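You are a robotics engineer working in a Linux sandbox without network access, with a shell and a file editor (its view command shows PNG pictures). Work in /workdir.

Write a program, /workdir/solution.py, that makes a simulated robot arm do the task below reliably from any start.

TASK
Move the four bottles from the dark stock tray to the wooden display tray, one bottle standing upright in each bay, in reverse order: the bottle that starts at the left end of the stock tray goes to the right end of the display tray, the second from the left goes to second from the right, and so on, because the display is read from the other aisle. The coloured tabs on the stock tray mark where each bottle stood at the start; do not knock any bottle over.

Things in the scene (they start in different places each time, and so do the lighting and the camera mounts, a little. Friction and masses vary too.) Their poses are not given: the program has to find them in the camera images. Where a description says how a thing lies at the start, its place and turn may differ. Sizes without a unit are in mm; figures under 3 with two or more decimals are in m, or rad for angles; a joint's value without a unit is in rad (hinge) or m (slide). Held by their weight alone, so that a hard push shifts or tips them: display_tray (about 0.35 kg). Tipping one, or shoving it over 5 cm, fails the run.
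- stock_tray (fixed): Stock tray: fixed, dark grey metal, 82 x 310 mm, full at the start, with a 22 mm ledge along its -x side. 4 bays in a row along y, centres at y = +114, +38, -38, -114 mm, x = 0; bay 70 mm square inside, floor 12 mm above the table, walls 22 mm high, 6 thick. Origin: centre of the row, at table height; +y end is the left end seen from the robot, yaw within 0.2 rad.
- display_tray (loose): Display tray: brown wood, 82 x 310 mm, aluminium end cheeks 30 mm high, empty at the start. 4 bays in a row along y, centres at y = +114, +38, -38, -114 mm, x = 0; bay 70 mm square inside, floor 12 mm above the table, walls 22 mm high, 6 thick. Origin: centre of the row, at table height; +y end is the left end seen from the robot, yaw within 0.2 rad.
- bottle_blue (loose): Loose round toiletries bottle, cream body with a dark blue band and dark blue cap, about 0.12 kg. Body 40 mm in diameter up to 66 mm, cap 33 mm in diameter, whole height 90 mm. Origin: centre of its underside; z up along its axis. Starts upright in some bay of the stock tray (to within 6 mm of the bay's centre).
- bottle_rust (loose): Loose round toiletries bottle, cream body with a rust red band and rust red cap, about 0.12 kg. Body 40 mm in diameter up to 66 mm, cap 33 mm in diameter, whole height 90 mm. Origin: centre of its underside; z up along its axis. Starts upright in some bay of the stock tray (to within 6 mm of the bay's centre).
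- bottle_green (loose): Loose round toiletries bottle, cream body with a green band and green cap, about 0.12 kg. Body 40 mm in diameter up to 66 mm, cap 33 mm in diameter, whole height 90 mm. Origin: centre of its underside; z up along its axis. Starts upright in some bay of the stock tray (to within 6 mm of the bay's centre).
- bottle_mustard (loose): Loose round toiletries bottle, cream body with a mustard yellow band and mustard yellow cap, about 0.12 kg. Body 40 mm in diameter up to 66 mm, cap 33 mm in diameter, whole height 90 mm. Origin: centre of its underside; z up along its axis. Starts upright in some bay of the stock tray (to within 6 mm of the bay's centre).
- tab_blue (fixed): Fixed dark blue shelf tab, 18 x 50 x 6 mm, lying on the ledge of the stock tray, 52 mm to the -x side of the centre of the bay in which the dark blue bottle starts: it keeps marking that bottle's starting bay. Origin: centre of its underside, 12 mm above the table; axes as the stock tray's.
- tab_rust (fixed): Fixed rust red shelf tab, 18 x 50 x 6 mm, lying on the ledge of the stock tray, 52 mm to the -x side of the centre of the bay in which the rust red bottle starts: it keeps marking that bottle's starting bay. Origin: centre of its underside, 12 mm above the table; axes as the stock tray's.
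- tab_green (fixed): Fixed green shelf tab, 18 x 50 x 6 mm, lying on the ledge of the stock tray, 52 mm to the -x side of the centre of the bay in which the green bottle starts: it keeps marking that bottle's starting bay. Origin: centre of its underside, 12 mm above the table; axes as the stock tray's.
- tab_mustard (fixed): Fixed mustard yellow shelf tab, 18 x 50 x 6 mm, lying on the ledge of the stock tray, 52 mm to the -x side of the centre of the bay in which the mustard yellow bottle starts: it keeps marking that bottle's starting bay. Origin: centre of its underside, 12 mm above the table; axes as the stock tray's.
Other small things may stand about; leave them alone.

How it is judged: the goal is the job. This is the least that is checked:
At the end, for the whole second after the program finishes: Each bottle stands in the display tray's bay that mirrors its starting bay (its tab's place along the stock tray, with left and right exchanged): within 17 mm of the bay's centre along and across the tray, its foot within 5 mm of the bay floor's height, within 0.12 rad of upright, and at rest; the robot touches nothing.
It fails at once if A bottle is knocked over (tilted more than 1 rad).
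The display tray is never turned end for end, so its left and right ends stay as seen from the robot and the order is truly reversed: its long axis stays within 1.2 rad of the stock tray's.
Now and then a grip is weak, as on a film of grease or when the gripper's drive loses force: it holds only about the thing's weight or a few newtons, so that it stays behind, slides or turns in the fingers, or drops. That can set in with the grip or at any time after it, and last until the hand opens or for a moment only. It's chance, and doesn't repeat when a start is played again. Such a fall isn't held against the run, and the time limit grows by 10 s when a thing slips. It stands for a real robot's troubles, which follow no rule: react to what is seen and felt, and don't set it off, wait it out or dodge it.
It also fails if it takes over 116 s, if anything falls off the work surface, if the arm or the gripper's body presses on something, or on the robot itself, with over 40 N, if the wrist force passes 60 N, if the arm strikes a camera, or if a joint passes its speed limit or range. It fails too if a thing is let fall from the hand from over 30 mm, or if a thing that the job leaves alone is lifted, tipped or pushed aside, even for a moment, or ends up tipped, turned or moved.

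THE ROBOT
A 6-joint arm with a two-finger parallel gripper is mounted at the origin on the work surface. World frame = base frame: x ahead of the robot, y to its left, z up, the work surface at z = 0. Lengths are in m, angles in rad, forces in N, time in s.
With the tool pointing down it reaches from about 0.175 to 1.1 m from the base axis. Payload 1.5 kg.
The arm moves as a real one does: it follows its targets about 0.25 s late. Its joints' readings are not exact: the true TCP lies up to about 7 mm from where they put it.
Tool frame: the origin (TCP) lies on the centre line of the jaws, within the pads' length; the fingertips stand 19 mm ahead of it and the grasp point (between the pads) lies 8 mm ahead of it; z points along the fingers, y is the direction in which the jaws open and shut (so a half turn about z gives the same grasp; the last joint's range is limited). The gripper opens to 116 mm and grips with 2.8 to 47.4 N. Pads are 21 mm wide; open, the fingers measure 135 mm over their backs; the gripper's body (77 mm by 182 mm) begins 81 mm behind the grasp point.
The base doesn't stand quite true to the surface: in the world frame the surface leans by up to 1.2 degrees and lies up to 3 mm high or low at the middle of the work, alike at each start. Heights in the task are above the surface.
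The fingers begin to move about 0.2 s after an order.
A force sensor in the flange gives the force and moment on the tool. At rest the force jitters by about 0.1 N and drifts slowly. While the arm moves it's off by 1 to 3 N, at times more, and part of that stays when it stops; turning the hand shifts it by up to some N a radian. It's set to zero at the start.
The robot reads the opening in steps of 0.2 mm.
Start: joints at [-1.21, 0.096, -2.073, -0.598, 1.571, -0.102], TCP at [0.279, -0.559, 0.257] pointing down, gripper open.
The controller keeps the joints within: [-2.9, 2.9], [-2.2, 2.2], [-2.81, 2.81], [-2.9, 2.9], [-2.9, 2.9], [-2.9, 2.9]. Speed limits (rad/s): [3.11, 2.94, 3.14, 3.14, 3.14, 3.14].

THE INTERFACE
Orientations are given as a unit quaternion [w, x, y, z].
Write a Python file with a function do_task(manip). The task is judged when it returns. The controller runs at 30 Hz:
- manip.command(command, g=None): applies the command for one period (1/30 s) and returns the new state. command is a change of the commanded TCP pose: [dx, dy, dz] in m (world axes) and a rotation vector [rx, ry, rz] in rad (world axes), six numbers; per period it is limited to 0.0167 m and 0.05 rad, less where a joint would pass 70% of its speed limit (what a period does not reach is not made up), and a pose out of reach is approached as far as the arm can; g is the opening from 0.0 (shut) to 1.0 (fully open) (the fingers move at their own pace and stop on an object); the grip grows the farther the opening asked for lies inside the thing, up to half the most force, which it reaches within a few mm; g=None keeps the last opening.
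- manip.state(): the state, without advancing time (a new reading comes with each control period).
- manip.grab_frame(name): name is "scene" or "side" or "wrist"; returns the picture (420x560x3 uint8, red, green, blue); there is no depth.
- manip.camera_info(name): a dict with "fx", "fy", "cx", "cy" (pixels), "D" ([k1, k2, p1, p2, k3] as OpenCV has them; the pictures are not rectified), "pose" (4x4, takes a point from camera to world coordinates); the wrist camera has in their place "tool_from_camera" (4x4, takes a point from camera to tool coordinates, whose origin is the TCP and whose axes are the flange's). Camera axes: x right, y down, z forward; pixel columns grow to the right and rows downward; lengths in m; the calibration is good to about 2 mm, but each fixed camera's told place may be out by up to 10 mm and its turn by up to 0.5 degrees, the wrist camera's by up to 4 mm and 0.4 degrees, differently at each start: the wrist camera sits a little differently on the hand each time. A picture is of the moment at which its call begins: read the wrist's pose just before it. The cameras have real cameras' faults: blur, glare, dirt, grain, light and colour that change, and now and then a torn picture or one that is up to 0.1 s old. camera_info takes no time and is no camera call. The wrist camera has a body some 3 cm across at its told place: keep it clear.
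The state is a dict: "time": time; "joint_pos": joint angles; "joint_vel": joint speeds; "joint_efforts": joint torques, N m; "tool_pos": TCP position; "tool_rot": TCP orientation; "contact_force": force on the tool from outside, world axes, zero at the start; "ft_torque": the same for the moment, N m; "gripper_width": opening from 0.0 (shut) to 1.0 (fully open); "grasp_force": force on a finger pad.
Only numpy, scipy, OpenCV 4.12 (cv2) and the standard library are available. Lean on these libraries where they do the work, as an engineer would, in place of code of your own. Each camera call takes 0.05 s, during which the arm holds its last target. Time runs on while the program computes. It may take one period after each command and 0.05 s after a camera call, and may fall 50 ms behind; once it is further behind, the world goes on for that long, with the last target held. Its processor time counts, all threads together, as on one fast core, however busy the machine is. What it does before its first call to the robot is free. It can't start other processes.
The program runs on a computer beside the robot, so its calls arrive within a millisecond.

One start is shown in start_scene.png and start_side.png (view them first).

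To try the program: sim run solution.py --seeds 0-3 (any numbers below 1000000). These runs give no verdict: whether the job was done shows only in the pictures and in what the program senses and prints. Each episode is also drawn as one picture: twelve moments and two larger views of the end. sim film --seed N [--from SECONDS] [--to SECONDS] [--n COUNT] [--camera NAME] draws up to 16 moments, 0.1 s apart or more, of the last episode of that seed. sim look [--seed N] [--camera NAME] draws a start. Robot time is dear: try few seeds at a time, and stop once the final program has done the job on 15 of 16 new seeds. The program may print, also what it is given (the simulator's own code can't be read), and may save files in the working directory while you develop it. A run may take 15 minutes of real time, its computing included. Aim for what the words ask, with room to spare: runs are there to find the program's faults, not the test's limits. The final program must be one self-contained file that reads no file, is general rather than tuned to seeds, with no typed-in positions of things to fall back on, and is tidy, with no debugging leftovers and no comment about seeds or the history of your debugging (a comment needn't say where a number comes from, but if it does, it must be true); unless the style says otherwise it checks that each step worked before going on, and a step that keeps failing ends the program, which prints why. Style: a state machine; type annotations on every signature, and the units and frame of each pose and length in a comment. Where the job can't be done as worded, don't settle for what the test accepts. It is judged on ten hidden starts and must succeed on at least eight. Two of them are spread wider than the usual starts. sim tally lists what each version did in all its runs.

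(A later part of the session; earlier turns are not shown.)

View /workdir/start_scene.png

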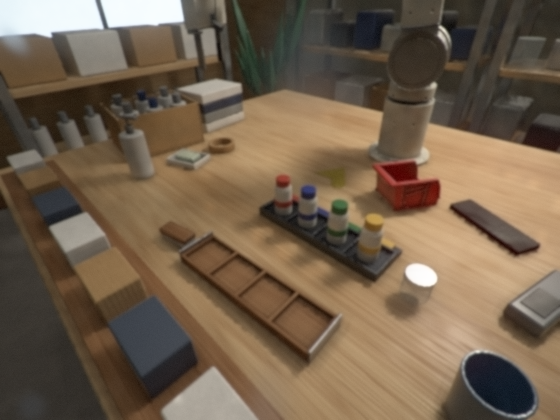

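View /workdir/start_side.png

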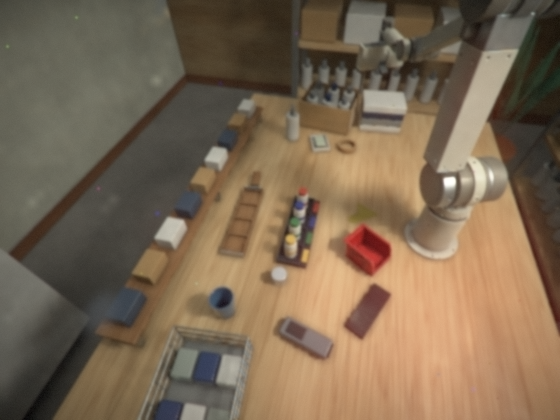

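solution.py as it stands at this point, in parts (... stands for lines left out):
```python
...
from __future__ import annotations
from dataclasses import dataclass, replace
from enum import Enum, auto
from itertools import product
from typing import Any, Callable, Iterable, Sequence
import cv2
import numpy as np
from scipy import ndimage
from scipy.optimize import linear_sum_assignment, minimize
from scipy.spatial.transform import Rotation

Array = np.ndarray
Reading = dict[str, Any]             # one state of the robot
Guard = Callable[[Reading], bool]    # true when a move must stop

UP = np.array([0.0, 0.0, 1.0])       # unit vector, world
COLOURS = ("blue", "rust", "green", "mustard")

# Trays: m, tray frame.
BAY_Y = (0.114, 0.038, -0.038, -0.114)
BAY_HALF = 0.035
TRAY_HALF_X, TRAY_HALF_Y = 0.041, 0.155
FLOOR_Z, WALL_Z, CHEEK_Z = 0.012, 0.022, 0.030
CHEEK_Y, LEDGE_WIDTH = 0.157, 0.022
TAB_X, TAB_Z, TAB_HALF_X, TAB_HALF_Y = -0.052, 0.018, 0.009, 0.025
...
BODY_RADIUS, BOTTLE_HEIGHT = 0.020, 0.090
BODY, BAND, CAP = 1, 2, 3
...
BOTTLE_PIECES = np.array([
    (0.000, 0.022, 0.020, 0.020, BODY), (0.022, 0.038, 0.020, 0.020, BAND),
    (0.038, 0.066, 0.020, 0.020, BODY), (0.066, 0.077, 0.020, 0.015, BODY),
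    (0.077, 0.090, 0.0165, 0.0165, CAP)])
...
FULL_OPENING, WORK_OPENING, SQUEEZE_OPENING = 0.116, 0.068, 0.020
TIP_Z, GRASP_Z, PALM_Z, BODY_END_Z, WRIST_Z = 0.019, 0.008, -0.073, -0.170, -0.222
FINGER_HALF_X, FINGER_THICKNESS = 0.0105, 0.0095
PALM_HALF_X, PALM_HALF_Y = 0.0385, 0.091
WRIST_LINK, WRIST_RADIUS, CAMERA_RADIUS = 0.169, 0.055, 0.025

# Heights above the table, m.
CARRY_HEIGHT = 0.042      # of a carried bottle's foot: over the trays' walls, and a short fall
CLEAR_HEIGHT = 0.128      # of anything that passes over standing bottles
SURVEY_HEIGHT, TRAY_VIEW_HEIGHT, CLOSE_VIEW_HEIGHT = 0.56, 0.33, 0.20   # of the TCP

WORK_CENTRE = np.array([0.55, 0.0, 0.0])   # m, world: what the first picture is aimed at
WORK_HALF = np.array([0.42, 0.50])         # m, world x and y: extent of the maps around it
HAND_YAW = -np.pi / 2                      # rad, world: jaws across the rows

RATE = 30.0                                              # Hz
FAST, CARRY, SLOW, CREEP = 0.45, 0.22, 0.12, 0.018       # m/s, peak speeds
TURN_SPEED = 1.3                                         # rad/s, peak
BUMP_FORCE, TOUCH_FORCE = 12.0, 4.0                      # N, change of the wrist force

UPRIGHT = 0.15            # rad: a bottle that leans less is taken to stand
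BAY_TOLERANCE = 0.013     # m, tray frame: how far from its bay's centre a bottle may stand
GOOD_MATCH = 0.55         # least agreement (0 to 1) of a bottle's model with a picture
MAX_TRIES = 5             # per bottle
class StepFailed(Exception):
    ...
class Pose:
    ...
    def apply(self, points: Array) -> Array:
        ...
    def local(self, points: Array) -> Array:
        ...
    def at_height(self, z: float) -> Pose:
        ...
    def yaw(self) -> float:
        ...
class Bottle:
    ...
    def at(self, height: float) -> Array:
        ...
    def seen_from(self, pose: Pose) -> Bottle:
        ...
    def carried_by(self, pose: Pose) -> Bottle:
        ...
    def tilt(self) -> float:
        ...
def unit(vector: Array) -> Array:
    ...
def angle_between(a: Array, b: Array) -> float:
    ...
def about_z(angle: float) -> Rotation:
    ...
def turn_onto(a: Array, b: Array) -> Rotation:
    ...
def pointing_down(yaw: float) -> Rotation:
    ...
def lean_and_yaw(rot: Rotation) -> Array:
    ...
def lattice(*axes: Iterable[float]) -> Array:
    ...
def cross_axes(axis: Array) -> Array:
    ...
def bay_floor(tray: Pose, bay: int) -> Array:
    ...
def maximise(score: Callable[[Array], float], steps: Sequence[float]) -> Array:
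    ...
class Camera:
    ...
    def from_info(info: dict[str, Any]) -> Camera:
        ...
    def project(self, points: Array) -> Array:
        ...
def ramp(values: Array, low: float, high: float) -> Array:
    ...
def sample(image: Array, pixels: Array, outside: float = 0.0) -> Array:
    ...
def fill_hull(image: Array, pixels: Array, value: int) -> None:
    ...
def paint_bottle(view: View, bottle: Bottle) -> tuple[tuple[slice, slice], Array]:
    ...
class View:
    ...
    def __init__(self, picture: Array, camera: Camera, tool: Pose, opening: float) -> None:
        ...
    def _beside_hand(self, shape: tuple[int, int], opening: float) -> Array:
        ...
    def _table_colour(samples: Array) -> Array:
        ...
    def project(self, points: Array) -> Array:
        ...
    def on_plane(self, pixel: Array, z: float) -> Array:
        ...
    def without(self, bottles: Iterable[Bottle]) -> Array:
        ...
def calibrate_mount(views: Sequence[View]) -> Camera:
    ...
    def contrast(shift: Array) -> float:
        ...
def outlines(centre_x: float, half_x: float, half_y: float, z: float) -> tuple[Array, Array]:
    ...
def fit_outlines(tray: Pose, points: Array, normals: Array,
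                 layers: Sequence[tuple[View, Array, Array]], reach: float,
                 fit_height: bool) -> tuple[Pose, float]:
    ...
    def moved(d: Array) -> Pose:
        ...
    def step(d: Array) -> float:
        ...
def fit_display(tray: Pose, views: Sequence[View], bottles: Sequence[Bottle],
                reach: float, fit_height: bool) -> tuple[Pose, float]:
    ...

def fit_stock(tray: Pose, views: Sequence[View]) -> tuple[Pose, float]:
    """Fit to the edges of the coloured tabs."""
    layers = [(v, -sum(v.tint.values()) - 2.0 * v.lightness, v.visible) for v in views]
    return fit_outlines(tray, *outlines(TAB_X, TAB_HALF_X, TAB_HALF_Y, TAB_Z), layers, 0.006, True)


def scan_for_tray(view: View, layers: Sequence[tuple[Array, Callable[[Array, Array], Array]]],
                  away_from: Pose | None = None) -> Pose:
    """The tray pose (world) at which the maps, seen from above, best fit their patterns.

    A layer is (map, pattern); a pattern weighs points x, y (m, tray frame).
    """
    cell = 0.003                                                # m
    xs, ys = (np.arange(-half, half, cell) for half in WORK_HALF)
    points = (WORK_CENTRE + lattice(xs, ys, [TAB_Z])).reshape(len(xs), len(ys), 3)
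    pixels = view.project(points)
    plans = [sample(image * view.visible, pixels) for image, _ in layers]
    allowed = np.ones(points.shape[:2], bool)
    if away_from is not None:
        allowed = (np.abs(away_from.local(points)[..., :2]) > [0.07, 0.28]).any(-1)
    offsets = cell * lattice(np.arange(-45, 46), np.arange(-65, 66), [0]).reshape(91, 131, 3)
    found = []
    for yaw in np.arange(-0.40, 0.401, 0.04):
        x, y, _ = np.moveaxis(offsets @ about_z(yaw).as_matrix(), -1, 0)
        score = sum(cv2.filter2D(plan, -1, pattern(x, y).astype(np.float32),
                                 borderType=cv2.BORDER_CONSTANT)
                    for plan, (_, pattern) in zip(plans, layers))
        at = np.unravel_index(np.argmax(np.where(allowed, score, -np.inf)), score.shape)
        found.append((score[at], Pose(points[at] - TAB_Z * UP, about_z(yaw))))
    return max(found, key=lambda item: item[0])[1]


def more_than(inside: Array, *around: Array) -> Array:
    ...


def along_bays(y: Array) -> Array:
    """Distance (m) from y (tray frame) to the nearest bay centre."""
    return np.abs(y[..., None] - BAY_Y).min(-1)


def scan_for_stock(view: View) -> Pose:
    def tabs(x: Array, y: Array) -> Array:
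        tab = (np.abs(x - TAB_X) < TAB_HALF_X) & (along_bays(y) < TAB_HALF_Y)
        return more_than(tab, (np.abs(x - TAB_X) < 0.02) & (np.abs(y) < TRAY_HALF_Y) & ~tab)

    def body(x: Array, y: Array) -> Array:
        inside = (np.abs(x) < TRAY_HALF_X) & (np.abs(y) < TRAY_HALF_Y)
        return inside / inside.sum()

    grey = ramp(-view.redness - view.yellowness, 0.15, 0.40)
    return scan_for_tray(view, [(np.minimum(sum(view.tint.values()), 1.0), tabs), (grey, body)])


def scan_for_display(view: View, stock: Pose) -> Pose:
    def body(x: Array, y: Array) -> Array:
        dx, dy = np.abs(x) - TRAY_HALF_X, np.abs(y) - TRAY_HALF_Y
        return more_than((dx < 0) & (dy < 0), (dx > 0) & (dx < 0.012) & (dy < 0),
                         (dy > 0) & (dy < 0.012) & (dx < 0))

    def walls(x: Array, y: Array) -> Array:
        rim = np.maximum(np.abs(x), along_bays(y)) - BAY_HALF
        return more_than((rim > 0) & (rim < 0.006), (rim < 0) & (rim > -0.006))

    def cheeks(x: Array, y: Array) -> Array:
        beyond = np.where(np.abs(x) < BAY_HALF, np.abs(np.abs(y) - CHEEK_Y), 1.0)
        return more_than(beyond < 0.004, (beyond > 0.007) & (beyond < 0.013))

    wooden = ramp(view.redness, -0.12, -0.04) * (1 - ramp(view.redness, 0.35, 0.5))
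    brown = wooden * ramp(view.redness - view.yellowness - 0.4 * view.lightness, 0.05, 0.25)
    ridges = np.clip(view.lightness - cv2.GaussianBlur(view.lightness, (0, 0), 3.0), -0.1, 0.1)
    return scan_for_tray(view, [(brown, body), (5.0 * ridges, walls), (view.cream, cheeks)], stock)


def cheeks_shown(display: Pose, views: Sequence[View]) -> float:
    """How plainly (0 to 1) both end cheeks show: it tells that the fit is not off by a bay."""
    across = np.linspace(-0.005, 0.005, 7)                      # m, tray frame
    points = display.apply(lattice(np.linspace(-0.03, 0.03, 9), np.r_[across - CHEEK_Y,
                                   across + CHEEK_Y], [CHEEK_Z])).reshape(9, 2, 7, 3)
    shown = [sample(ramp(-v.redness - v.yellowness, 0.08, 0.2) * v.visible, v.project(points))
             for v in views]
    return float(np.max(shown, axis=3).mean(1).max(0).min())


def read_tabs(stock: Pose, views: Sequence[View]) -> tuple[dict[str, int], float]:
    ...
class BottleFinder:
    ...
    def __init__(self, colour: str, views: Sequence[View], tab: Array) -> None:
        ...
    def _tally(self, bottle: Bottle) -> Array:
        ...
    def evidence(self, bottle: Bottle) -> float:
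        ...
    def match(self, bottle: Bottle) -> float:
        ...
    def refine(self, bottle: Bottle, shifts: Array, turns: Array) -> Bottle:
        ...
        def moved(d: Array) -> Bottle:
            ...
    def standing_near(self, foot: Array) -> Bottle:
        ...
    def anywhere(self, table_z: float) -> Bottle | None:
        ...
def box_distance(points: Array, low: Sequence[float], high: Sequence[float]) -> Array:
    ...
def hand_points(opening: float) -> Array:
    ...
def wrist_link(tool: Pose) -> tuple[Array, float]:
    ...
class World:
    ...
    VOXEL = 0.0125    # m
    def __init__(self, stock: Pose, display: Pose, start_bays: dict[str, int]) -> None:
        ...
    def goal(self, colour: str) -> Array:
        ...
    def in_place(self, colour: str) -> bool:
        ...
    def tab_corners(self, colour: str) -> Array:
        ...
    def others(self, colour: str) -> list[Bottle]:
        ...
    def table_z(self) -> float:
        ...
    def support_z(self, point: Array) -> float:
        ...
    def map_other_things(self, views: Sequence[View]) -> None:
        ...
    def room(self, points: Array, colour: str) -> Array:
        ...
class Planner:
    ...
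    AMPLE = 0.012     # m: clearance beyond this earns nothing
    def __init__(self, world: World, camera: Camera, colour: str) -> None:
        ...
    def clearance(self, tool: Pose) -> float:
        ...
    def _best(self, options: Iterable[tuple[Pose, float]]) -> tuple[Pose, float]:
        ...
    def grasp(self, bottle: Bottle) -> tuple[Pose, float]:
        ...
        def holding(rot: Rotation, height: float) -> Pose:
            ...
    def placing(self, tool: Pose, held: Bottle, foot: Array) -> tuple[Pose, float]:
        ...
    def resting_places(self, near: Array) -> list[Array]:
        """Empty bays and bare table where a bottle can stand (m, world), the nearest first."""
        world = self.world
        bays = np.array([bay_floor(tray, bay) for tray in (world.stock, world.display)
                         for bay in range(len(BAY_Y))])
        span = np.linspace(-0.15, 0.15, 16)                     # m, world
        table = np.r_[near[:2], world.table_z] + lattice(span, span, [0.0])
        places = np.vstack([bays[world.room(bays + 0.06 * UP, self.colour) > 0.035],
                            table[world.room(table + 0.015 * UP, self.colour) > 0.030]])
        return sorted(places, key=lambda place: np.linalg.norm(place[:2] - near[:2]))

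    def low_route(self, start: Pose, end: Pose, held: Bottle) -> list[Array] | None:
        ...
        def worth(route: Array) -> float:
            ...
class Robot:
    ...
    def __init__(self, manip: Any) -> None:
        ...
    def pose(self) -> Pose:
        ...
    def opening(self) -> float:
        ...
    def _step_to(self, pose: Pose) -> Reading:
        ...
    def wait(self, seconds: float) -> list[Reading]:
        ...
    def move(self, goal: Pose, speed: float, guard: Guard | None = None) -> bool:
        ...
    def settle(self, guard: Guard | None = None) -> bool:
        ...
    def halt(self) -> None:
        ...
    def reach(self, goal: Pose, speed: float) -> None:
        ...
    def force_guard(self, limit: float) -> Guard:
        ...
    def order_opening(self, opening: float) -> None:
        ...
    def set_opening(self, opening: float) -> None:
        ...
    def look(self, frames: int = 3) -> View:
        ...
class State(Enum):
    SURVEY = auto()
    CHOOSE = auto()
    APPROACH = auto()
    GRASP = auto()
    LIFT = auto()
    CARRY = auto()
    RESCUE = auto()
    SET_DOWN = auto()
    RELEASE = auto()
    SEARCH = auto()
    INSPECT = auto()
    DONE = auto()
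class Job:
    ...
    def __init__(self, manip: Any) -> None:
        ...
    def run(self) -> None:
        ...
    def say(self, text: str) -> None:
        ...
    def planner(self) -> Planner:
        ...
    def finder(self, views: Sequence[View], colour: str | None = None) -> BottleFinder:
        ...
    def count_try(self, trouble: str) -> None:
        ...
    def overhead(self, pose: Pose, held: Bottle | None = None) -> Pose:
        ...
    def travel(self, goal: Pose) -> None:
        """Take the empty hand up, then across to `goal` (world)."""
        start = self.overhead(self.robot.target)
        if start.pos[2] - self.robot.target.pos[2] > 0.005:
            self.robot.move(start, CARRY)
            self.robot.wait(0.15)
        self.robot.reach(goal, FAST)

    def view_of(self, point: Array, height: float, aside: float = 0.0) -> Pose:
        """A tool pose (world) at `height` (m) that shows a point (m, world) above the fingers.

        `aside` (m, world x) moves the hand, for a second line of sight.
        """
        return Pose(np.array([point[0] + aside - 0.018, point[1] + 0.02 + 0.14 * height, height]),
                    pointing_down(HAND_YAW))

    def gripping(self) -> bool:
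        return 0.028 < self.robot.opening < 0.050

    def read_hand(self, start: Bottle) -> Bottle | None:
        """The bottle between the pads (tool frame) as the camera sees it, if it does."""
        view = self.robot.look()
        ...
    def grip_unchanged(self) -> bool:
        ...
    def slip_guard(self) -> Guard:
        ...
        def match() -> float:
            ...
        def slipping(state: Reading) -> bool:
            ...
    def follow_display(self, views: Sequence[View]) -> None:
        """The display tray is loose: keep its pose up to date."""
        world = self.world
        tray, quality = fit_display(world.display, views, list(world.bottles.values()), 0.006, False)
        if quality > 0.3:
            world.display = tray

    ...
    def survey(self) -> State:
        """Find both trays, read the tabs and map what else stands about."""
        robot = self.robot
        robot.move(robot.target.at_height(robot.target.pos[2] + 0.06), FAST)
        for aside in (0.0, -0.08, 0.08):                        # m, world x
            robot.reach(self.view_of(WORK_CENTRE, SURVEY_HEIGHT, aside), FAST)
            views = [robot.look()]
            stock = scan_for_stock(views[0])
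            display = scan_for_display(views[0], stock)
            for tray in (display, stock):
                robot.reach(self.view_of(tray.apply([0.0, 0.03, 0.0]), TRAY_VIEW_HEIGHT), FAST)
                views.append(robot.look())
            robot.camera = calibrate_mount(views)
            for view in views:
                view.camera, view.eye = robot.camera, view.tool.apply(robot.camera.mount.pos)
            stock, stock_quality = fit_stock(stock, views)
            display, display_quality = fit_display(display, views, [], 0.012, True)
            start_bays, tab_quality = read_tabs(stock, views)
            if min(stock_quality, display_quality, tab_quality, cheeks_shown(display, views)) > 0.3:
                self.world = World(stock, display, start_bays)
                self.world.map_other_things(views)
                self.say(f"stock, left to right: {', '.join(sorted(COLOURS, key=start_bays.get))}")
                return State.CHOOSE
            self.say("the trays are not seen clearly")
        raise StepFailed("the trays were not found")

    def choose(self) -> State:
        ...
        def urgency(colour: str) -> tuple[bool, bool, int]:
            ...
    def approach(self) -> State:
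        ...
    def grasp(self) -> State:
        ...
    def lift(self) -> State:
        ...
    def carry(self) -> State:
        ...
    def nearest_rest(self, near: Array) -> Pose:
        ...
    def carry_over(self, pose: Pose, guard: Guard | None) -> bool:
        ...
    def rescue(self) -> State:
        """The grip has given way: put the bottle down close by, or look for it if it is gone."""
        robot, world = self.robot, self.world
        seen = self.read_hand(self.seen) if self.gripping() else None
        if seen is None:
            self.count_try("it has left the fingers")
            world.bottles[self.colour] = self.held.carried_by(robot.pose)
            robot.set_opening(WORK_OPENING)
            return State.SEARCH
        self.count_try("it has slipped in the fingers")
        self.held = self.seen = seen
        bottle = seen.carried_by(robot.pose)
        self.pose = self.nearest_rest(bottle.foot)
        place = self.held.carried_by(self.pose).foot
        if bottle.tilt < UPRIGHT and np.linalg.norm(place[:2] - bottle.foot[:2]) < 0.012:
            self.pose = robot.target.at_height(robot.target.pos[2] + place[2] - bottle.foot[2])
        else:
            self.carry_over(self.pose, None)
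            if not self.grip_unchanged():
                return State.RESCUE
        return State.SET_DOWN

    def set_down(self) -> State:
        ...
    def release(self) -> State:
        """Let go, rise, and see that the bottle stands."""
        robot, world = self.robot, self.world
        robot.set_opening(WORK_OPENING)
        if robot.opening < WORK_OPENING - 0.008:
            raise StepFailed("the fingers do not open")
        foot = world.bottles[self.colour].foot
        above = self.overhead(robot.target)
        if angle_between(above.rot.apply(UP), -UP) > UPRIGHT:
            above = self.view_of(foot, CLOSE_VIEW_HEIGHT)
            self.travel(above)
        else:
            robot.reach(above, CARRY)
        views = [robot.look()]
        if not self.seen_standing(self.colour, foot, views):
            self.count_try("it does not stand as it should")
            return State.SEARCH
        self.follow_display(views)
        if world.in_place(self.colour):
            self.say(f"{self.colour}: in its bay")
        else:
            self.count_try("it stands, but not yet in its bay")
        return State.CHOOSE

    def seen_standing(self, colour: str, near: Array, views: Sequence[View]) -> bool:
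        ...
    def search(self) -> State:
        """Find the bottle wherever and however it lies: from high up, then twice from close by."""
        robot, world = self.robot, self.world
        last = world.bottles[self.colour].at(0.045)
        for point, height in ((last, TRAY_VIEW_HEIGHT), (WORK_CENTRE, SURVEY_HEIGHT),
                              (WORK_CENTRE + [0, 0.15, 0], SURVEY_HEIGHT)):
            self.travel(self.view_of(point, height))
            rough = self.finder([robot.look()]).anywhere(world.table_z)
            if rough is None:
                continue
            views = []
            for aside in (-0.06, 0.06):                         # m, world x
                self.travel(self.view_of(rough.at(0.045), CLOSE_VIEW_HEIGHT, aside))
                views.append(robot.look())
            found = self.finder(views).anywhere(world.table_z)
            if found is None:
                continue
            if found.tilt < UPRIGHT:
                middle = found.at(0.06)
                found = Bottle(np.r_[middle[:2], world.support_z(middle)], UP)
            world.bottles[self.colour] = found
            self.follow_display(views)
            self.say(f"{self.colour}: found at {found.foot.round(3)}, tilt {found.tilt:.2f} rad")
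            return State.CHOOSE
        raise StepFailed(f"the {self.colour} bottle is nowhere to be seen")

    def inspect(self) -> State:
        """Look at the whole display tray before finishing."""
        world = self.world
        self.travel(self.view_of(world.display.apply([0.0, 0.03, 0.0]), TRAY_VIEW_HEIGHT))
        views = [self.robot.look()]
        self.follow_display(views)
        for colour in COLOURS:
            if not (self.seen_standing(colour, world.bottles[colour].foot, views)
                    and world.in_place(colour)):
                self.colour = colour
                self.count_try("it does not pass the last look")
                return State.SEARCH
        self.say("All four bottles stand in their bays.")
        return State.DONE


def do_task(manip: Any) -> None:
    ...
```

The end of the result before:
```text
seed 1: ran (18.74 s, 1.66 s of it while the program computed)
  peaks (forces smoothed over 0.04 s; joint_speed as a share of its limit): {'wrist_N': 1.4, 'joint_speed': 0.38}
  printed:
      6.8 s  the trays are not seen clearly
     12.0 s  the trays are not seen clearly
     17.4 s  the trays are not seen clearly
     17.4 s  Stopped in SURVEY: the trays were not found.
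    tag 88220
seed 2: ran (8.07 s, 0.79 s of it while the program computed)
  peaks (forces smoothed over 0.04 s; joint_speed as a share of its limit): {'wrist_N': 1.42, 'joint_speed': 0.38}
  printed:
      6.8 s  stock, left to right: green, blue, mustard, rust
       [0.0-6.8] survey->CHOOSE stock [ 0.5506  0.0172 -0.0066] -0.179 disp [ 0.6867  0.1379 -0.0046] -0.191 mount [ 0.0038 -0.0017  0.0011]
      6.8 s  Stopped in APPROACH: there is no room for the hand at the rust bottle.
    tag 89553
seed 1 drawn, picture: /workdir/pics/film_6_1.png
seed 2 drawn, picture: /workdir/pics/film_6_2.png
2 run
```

```bash
cd /workdir; cat > dev/lib.py <<'E'
import sys;sys.path.insert(0,'/workdir')
import pickle,glob,time
from solution import *
import solution as S
np.set_printoptions(precision=4,suppress=True,linewidth=170)
def load(tag):
    d=pickle.load(open(f'/workdir/data/r_{tag}.pk','rb'));g=[];fr=d['frames'];i=0
    while i<len(fr):
        j=i+1
        while j<len(fr) and j<i+3 and fr[j][0]==fr[i][0] and fr[j][1]['time']-fr[j-1][1]['time']<0.075:j+=1
        g.append((fr[i][0],fr[i][1],np.sort([f[2] for f in fr[i:j]],axis=0)[(j-i)//2],j-i));i=j
    d['g']=g;d['cam']=Camera.from_info(d['info']);return d
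def mk(sh,cam): 
    s=sh[1];return View(sh[2],cam,Pose(s['tool_pos'],Rotation.from_quat(s['tool_rot'],scalar_first=True)),s['gripper_width']*.116)
def masks(v):
    m=np.dstack([v.tint['rust']+v.tint['mustard'],v.tint['green']+v.tint['mustard'],v.tint['blue']])+v.cream[...,None]*.7+.2*(1-v.visible[...,None])
    return (np.clip(m,0,1)*255).astype(np.uint8)
def draw(im,v,b):
    w,lab=paint_bottle(v,b);e=cv2.morphologyEx(lab,cv2.MORPH_GRADIENT,np.ones((2,2),np.uint8))>0;im[w][e]=(0,255,255)
def dtray(im,v,t):
    for p in v.project(t.apply(outlines(0,.035,.035,WALL_Z)[0]).reshape(-1,3)): cv2.circle(im,tuple(p.round().astype(int)),0,(255,255,255))
def sheet(ims,n,name='a'):
    ims=list(ims)
    while len(ims)%n: ims.append(np.zeros_like(ims[0]))
    cv2.imwrite(f'/workdir/pics/{name}.png',np.vstack([np.hstack(ims[i:i+n]) for i in range(0,len(ims),n)])[...,::-1])
E
cat > dev/t2.py <<'E'
from lib import *
ims=[]
for tag in sys.argv[1:]:
    d=load(tag);g=d['g'][:3];cam=calibrate_mount([mk(x,d['cam']) for x in g]);V=[mk(x,cam) for x in g]
    st=scan_for_stock(V[0]);di=scan_for_display(V[0],st);print(st.pos,di.pos)
    s2,q=fit_stock(st,V);d2,q2=fit_display(di,V,[],.012,True);bays,q3=read_tabs(s2,V);print(s2.pos,d2.pos,q,q2,q3,cheeks_shown(d2,V))
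    for x,v in zip(g,V):
        im=x[2].copy();dtray(im,v,d2);dtray(im,v,s2);ims.append(im)
    W=World(s2,d2,bays);W.map_other_things(V)
    h=((W._room<0)*np.arange(1,W._room.shape[2]+1)).max(2);h=cv2.resize((h*20).astype(np.uint8)[::-1,::-1],(560,420),interpolation=0);ims.append(np.dstack([h]*3))
    for c in COLOURS:
        P=Planner(W,cam,c);p,cl=P.grasp(W.bottles[c]);print(c,p.pos,cl,wrist_link(p)[1])
sheet(ims,4)
E
python3 dev/t2.py 88220 89553
```

View /workdir/pics/a.png

```text
[ 0.616 -0.068  0.   ] [0.397 0.142 0.   ]
[ 0.6159 -0.0673 -0.0061] [ 0.3962  0.1406 -0.0051] 0.74662334 0.7009186 0.0 1.0
blue [ 0.6094 -0.0299  0.0539] 0.019000000000000003 -1.6820367669843406
rust [0.5965 0.045  0.0539] 0.019000000000000003 -1.557721233973673
green [ 0.6352 -0.1797  0.0539] -0.006250000000000002 -1.9086914684455594
mustard [ 0.6223 -0.1048  0.0539] -0.006250000000000001 -1.7998444752303808
[0.55  0.016 0.   ] [0.688 0.139 0.   ]
[ 0.5506  0.0172 -0.0066] [ 0.6868  0.1379 -0.0048] 0.66060174 0.6215405 0.8450880646705627 1.0
blue [0.5574 0.0546 0.0534] 0.018999999999999996 -1.2879844836968735
rust [ 0.5303 -0.095   0.0534] -0.006250000000000001 -1.5628476679909478
green [0.5709 0.1294 0.0534] 0.018999999999999996 -1.1627635561230478
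mustard [ 0.5438 -0.0202  0.0534] 0.018999999999999996 -1.4227349930356756
```

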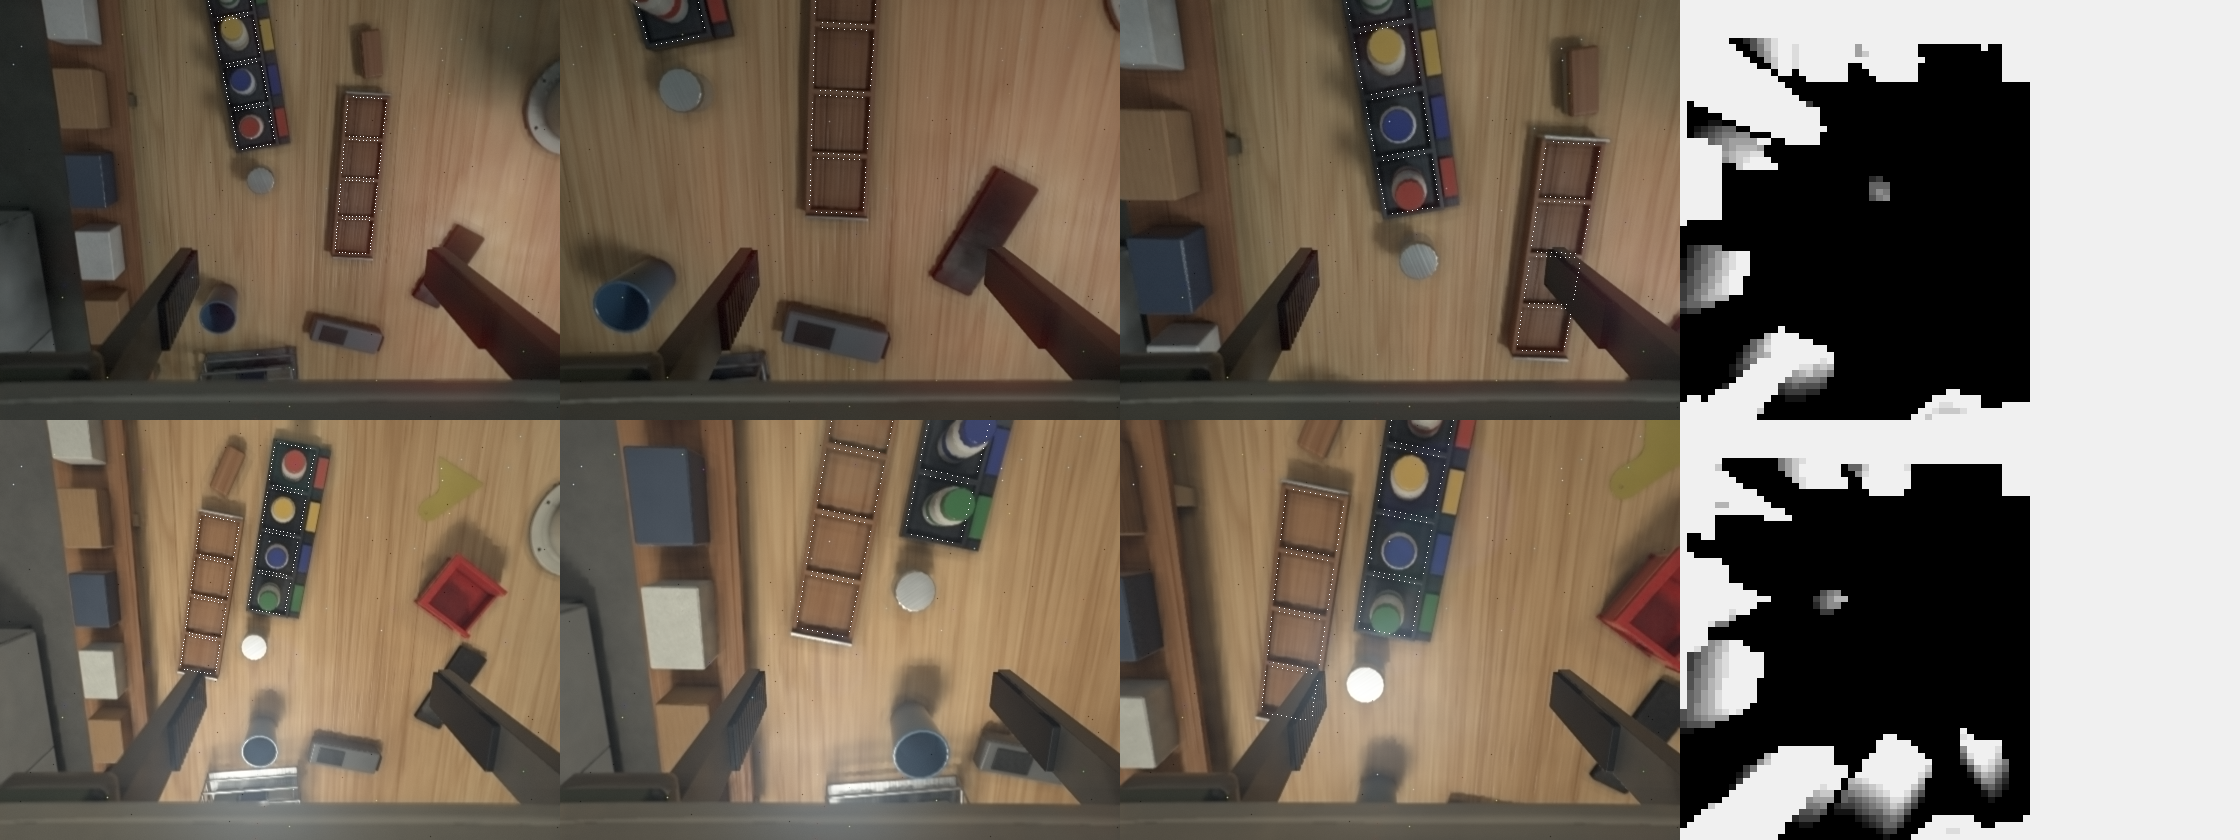

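```bash
cd /workdir; cat > dev/ed.py <<'E'
s=open('/workdir/solution.py').read()
def rep(a,b):
    global s
    assert s.count(a)==1,(s.count(a),a); s=s.replace(a,b)
def save(): open('/workdir/solution.py','w').write(s)
E
python3 - <<'E'
exec(open('dev/ed.py').read())
rep('''def scan_for_tray(view: View, layers: Sequence[tuple[Array, Callable[[Array, Array], Array]]],
                  away_from: Pose | None = None) -> Pose:''','''def scan_for_tray(views: Sequence[View], layers: Sequence[tuple[Feature, Pattern]],
                  away_from: Pose | None = None) -> Pose:''')
rep('''    """The tray pose (world) at which the maps, seen from above, best fit their patterns.

    A layer is (map, pattern); a pattern weighs points x, y (m, tray frame).
    """''','''    """The tray pose (world) at which the features, seen from above, best fit their patterns."""''')
rep('''    pixels = view.project(points)
    plans = [sample(image * view.visible, pixels) for image, _ in layers]
''','''    pixels = [view.project(points) for view in views]
    cover = np.maximum(sum(sample(v.visible, p) for v, p in zip(views, pixels)), 1.0)
    plans = [sum(sample(feature(v) * v.visible, p) for v, p in zip(views, pixels)) / cover
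             for feature, _ in layers]
''')
rep('''Guard = Callable[[Reading], bool]    # true when a move must stop
''','''Guard = Callable[[Reading], bool]    # true when a move must stop
Feature = Callable[["View"], Array]  # a map made from a picture
Pattern = Callable[[Array, Array], Array]   # weights of points x, y (m, tray frame)
''')
rep("def scan_for_stock(view: View)","def scan_for_stock(views: Sequence[View])")
rep('''    grey = ramp(-view.redness - view.yellowness, 0.15, 0.40)
    return scan_for_tray(view, [(np.minimum(sum(view.tint.values()), 1.0), tabs), (grey, body)])''','''    def coloured(view: View) -> Array:
        return np.minimum(sum(view.tint.values()), 1.0)

    def grey(view: View) -> Array:
        return ramp(-view.redness - view.yellowness, 0.15, 0.40)

    return scan_for_tray(views, [(coloured, tabs), (grey, body)])''')
rep("def scan_for_display(view: View,","def scan_for_display(views: Sequence[View],")
a=s.index("    wooden = ramp(view.redness, -0.12");b=s.index("def cheeks_shown")
s=s[:a]+'''    def brown(view: View) -> Array:
        wooden = ramp(view.redness, -0.15, -0.07) * (1 - ramp(view.redness, 0.35, 0.5))
        return wooden * ramp(view.redness - view.yellowness - 0.4 * view.lightness, 0.05, 0.25)

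    def ridges(view: View) -> Array:
        relief = view.lightness - cv2.GaussianBlur(view.lightness, (0, 0), 3.0)
        return np.clip(5.0 * relief, -0.5, 0.5)

    return scan_for_tray(views, [(brown, body), (ridges, walls), (lambda v: v.cream, cheeks)], stock)


'''+s[b:]
rep('''            robot.reach(self.view_of(WORK_CENTRE, SURVEY_HEIGHT, aside), FAST)
            views = [robot.look()]
            stock = scan_for_stock(views[0])
            display = scan_for_display(views[0], stock)
            for tray in (display, stock):
                robot.reach(self.view_of(tray.apply([0.0, 0.03, 0.0]), TRAY_VIEW_HEIGHT), FAST)
                views.append(robot.look())
''','''            views = [self.look_at(point, SURVEY_HEIGHT, aside) for point in SURVEY_AIMS]
            stock = scan_for_stock(views)
            display = scan_for_display(views, stock)
            views += [self.look_at(tray.pos, TRAY_VIEW_HEIGHT, aside / 2) for tray in (display, stock)]
''')
rep("SURVEY_HEIGHT, TRAY_VIEW_HEIGHT, CLOSE_VIEW_HEIGHT = 0.56, 0.33, 0.20","SURVEY_HEIGHT, TRAY_VIEW_HEIGHT, CLOSE_VIEW_HEIGHT = 0.52, 0.36, 0.20")
rep('''# m, world: what the first picture is aimed at
WORK_HALF = np.array([0.42, 0.50])         # m, world x and y: extent of the maps around it
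''','''# m, world: middle of the area that is searched
WORK_HALF = np.array([0.42, 0.50])         # m, world x and y: its extent
SURVEY_AIMS = WORK_CENTRE + [[0, -0.14, 0], [0, 0.14, 0]]   # m, world: two views cover it
''')
a=s.index("    def view_of(");b=s.index("    def gripping")
s=s[:a]+'''    def look_at(self, point: Array, height: float, aside: float = 0.0) -> View:
        """With the TCP at `height` (m, world), view a point (m, world) clear of the fingers.

        `aside` (m, world x) moves the hand, for another line of sight.
        """
        rot = pointing_down(HAND_YAW)
        under_camera = point - rot.apply(self.robot.camera.mount.pos)
        self.travel(Pose(under_camera + [aside, -0.12 * height, 0.0], rot).at_height(height))
        return self.robot.look()

'''+s[b:]
rep('''            above = self.view_of(foot, CLOSE_VIEW_HEIGHT)
            self.travel(above)
        else:
            robot.reach(above, CARRY)
        views = [robot.look()]
''','''            views = [self.look_at(foot, CLOSE_VIEW_HEIGHT)]
        else:
            robot.reach(above, CARRY)
            views = [robot.look()]
''')
rep('''((last, TRAY_VIEW_HEIGHT), (WORK_CENTRE, SURVEY_HEIGHT),
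                              (WORK_CENTRE + [0, 0.15, 0], SURVEY_HEIGHT)):
            self.travel(self.view_of(point, height))
            rough = self.finder([robot.look()]).anywhere(world.table_z)''','''[(last, TRAY_VIEW_HEIGHT), *product(SURVEY_AIMS, [SURVEY_HEIGHT])]:
            rough = self.finder([self.look_at(point, height)]).anywhere(world.table_z)''')
rep('''            views = []
            for aside in (-0.06, 0.06):                         # m, world x
                self.travel(self.view_of(rough.at(0.045), CLOSE_VIEW_HEIGHT, aside))
                views.append(robot.look())
''','''            views = [self.look_at(rough.at(0.045), CLOSE_VIEW_HEIGHT, aside)
                     for aside in (-0.07, 0.07)]                # m, world x
''')
rep('''        robot, world = self.robot, self.world
        last =''','''        world = self.world
        last =''')
rep('''        self.travel(self.view_of(world.display.apply([0.0, 0.03, 0.0]), TRAY_VIEW_HEIGHT))
        views = [self.robot.look()]
''','''        views = [self.look_at(world.display.pos, TRAY_VIEW_HEIGHT)]
''')
save()
E
sim run dev/h.py --seeds 1-2
```

```text
seed 1: ran (1.63 s)
  peaks (forces smoothed over 0.04 s; joint_speed as a share of its limit): {'wrist_N': 1.26, 'joint_speed': 0.12}
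  printed:
    Traceback (most recent call last):
      File "/workdir/dev/h.py", line 33, in run
        try: job.run()
             ~~~~~~~^^
      File "/workdir/solution.py", line 893, in run
        state = handlers[state]()
      File "/workdir/dev/h.py", line 21, in g
        m.st=name;t=m.state()['time'];r=f();ev.append((name,t,getattr(job,'colour',None),len(m.frames)))
                                        ~^^
      File "/workdir/solution.py", line 1003, in survey
        views = [self.look_at(point, SURVEY_HEIGHT, aside) for point in SURVEY_AIMS]
                 ~~~~~~~~~~~~^^^^^^^^^^^^^^^^^^^^^^^^^^^^^
      File "/workdir/solution.py", line 941, in look_at
        self.travel(Pose(under_camera + [aside, -0.12 * height, 0.0], rot).at_height(height))
        ~~~~~~~~~~~^^^^^^^^^^^^^^^^^^^^^^^^^^^^^^^^^^^^^^^^^^^^^^^^^^^^^^^^^^^^^^^^^^^^^^^^^^
      File "/workdir/solution.py", line 928, in travel
        start = self.overhead(self.robot.target)
      File "/workdir/solution.py", line 923, in overhead
        rise = max(self.world.table_z + CLEAR_HEIGHT - lowest, 0.0)
                   ^^^^^^^^^^
    AttributeError: 'Job' object has no attribute 'world'
    
    tag 88220
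seed 2: ran (1.63 s)
  peaks (forces smoothed over 0.04 s; joint_speed as a share of its limit): {'wrist_N': 1.26, 'joint_speed': 0.12}
  printed:
    Traceback (most recent call last):
      File "/workdir/dev/h.py", line 33, in run
        try: job.run()
             ~~~~~~~^^
      File "/workdir/solution.py", line 893, in run
        state = handlers[state]()
      File "/workdir/dev/h.py", line 21, in g
        m.st=name;t=m.state()['time'];r=f();ev.append((name,t,getattr(job,'colour',None),len(m.frames)))
                                        ~^^
      File "/workdir/solution.py", line 1003, in survey
        views = [self.look_at(point, SURVEY_HEIGHT, aside) for point in SURVEY_AIMS]
                 ~~~~~~~~~~~~^^^^^^^^^^^^^^^^^^^^^^^^^^^^^
      File "/workdir/solution.py", line 941, in look_at
        self.travel(Pose(under_camera + [aside, -0.12 * height, 0.0], rot).at_height(height))
        ~~~~~~~~~~~^^^^^^^^^^^^^^^^^^^^^^^^^^^^^^^^^^^^^^^^^^^^^^^^^^^^^^^^^^^^^^^^^^^^^^^^^^
      File "/workdir/solution.py", line 928, in travel
        start = self.overhead(self.robot.target)
      File "/workdir/solution.py", line 923, in overhead
        rise = max(self.world.table_z + CLEAR_HEIGHT - lowest, 0.0)
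                   ^^^^^^^^^^
    AttributeError: 'Job' object has no attribute 'world'
    
    tag 89553
seed 1 drawn, picture: /workdir/pics/film_8_1.png
seed 2 drawn, picture: /workdir/pics/film_8_2.png
2 run
```

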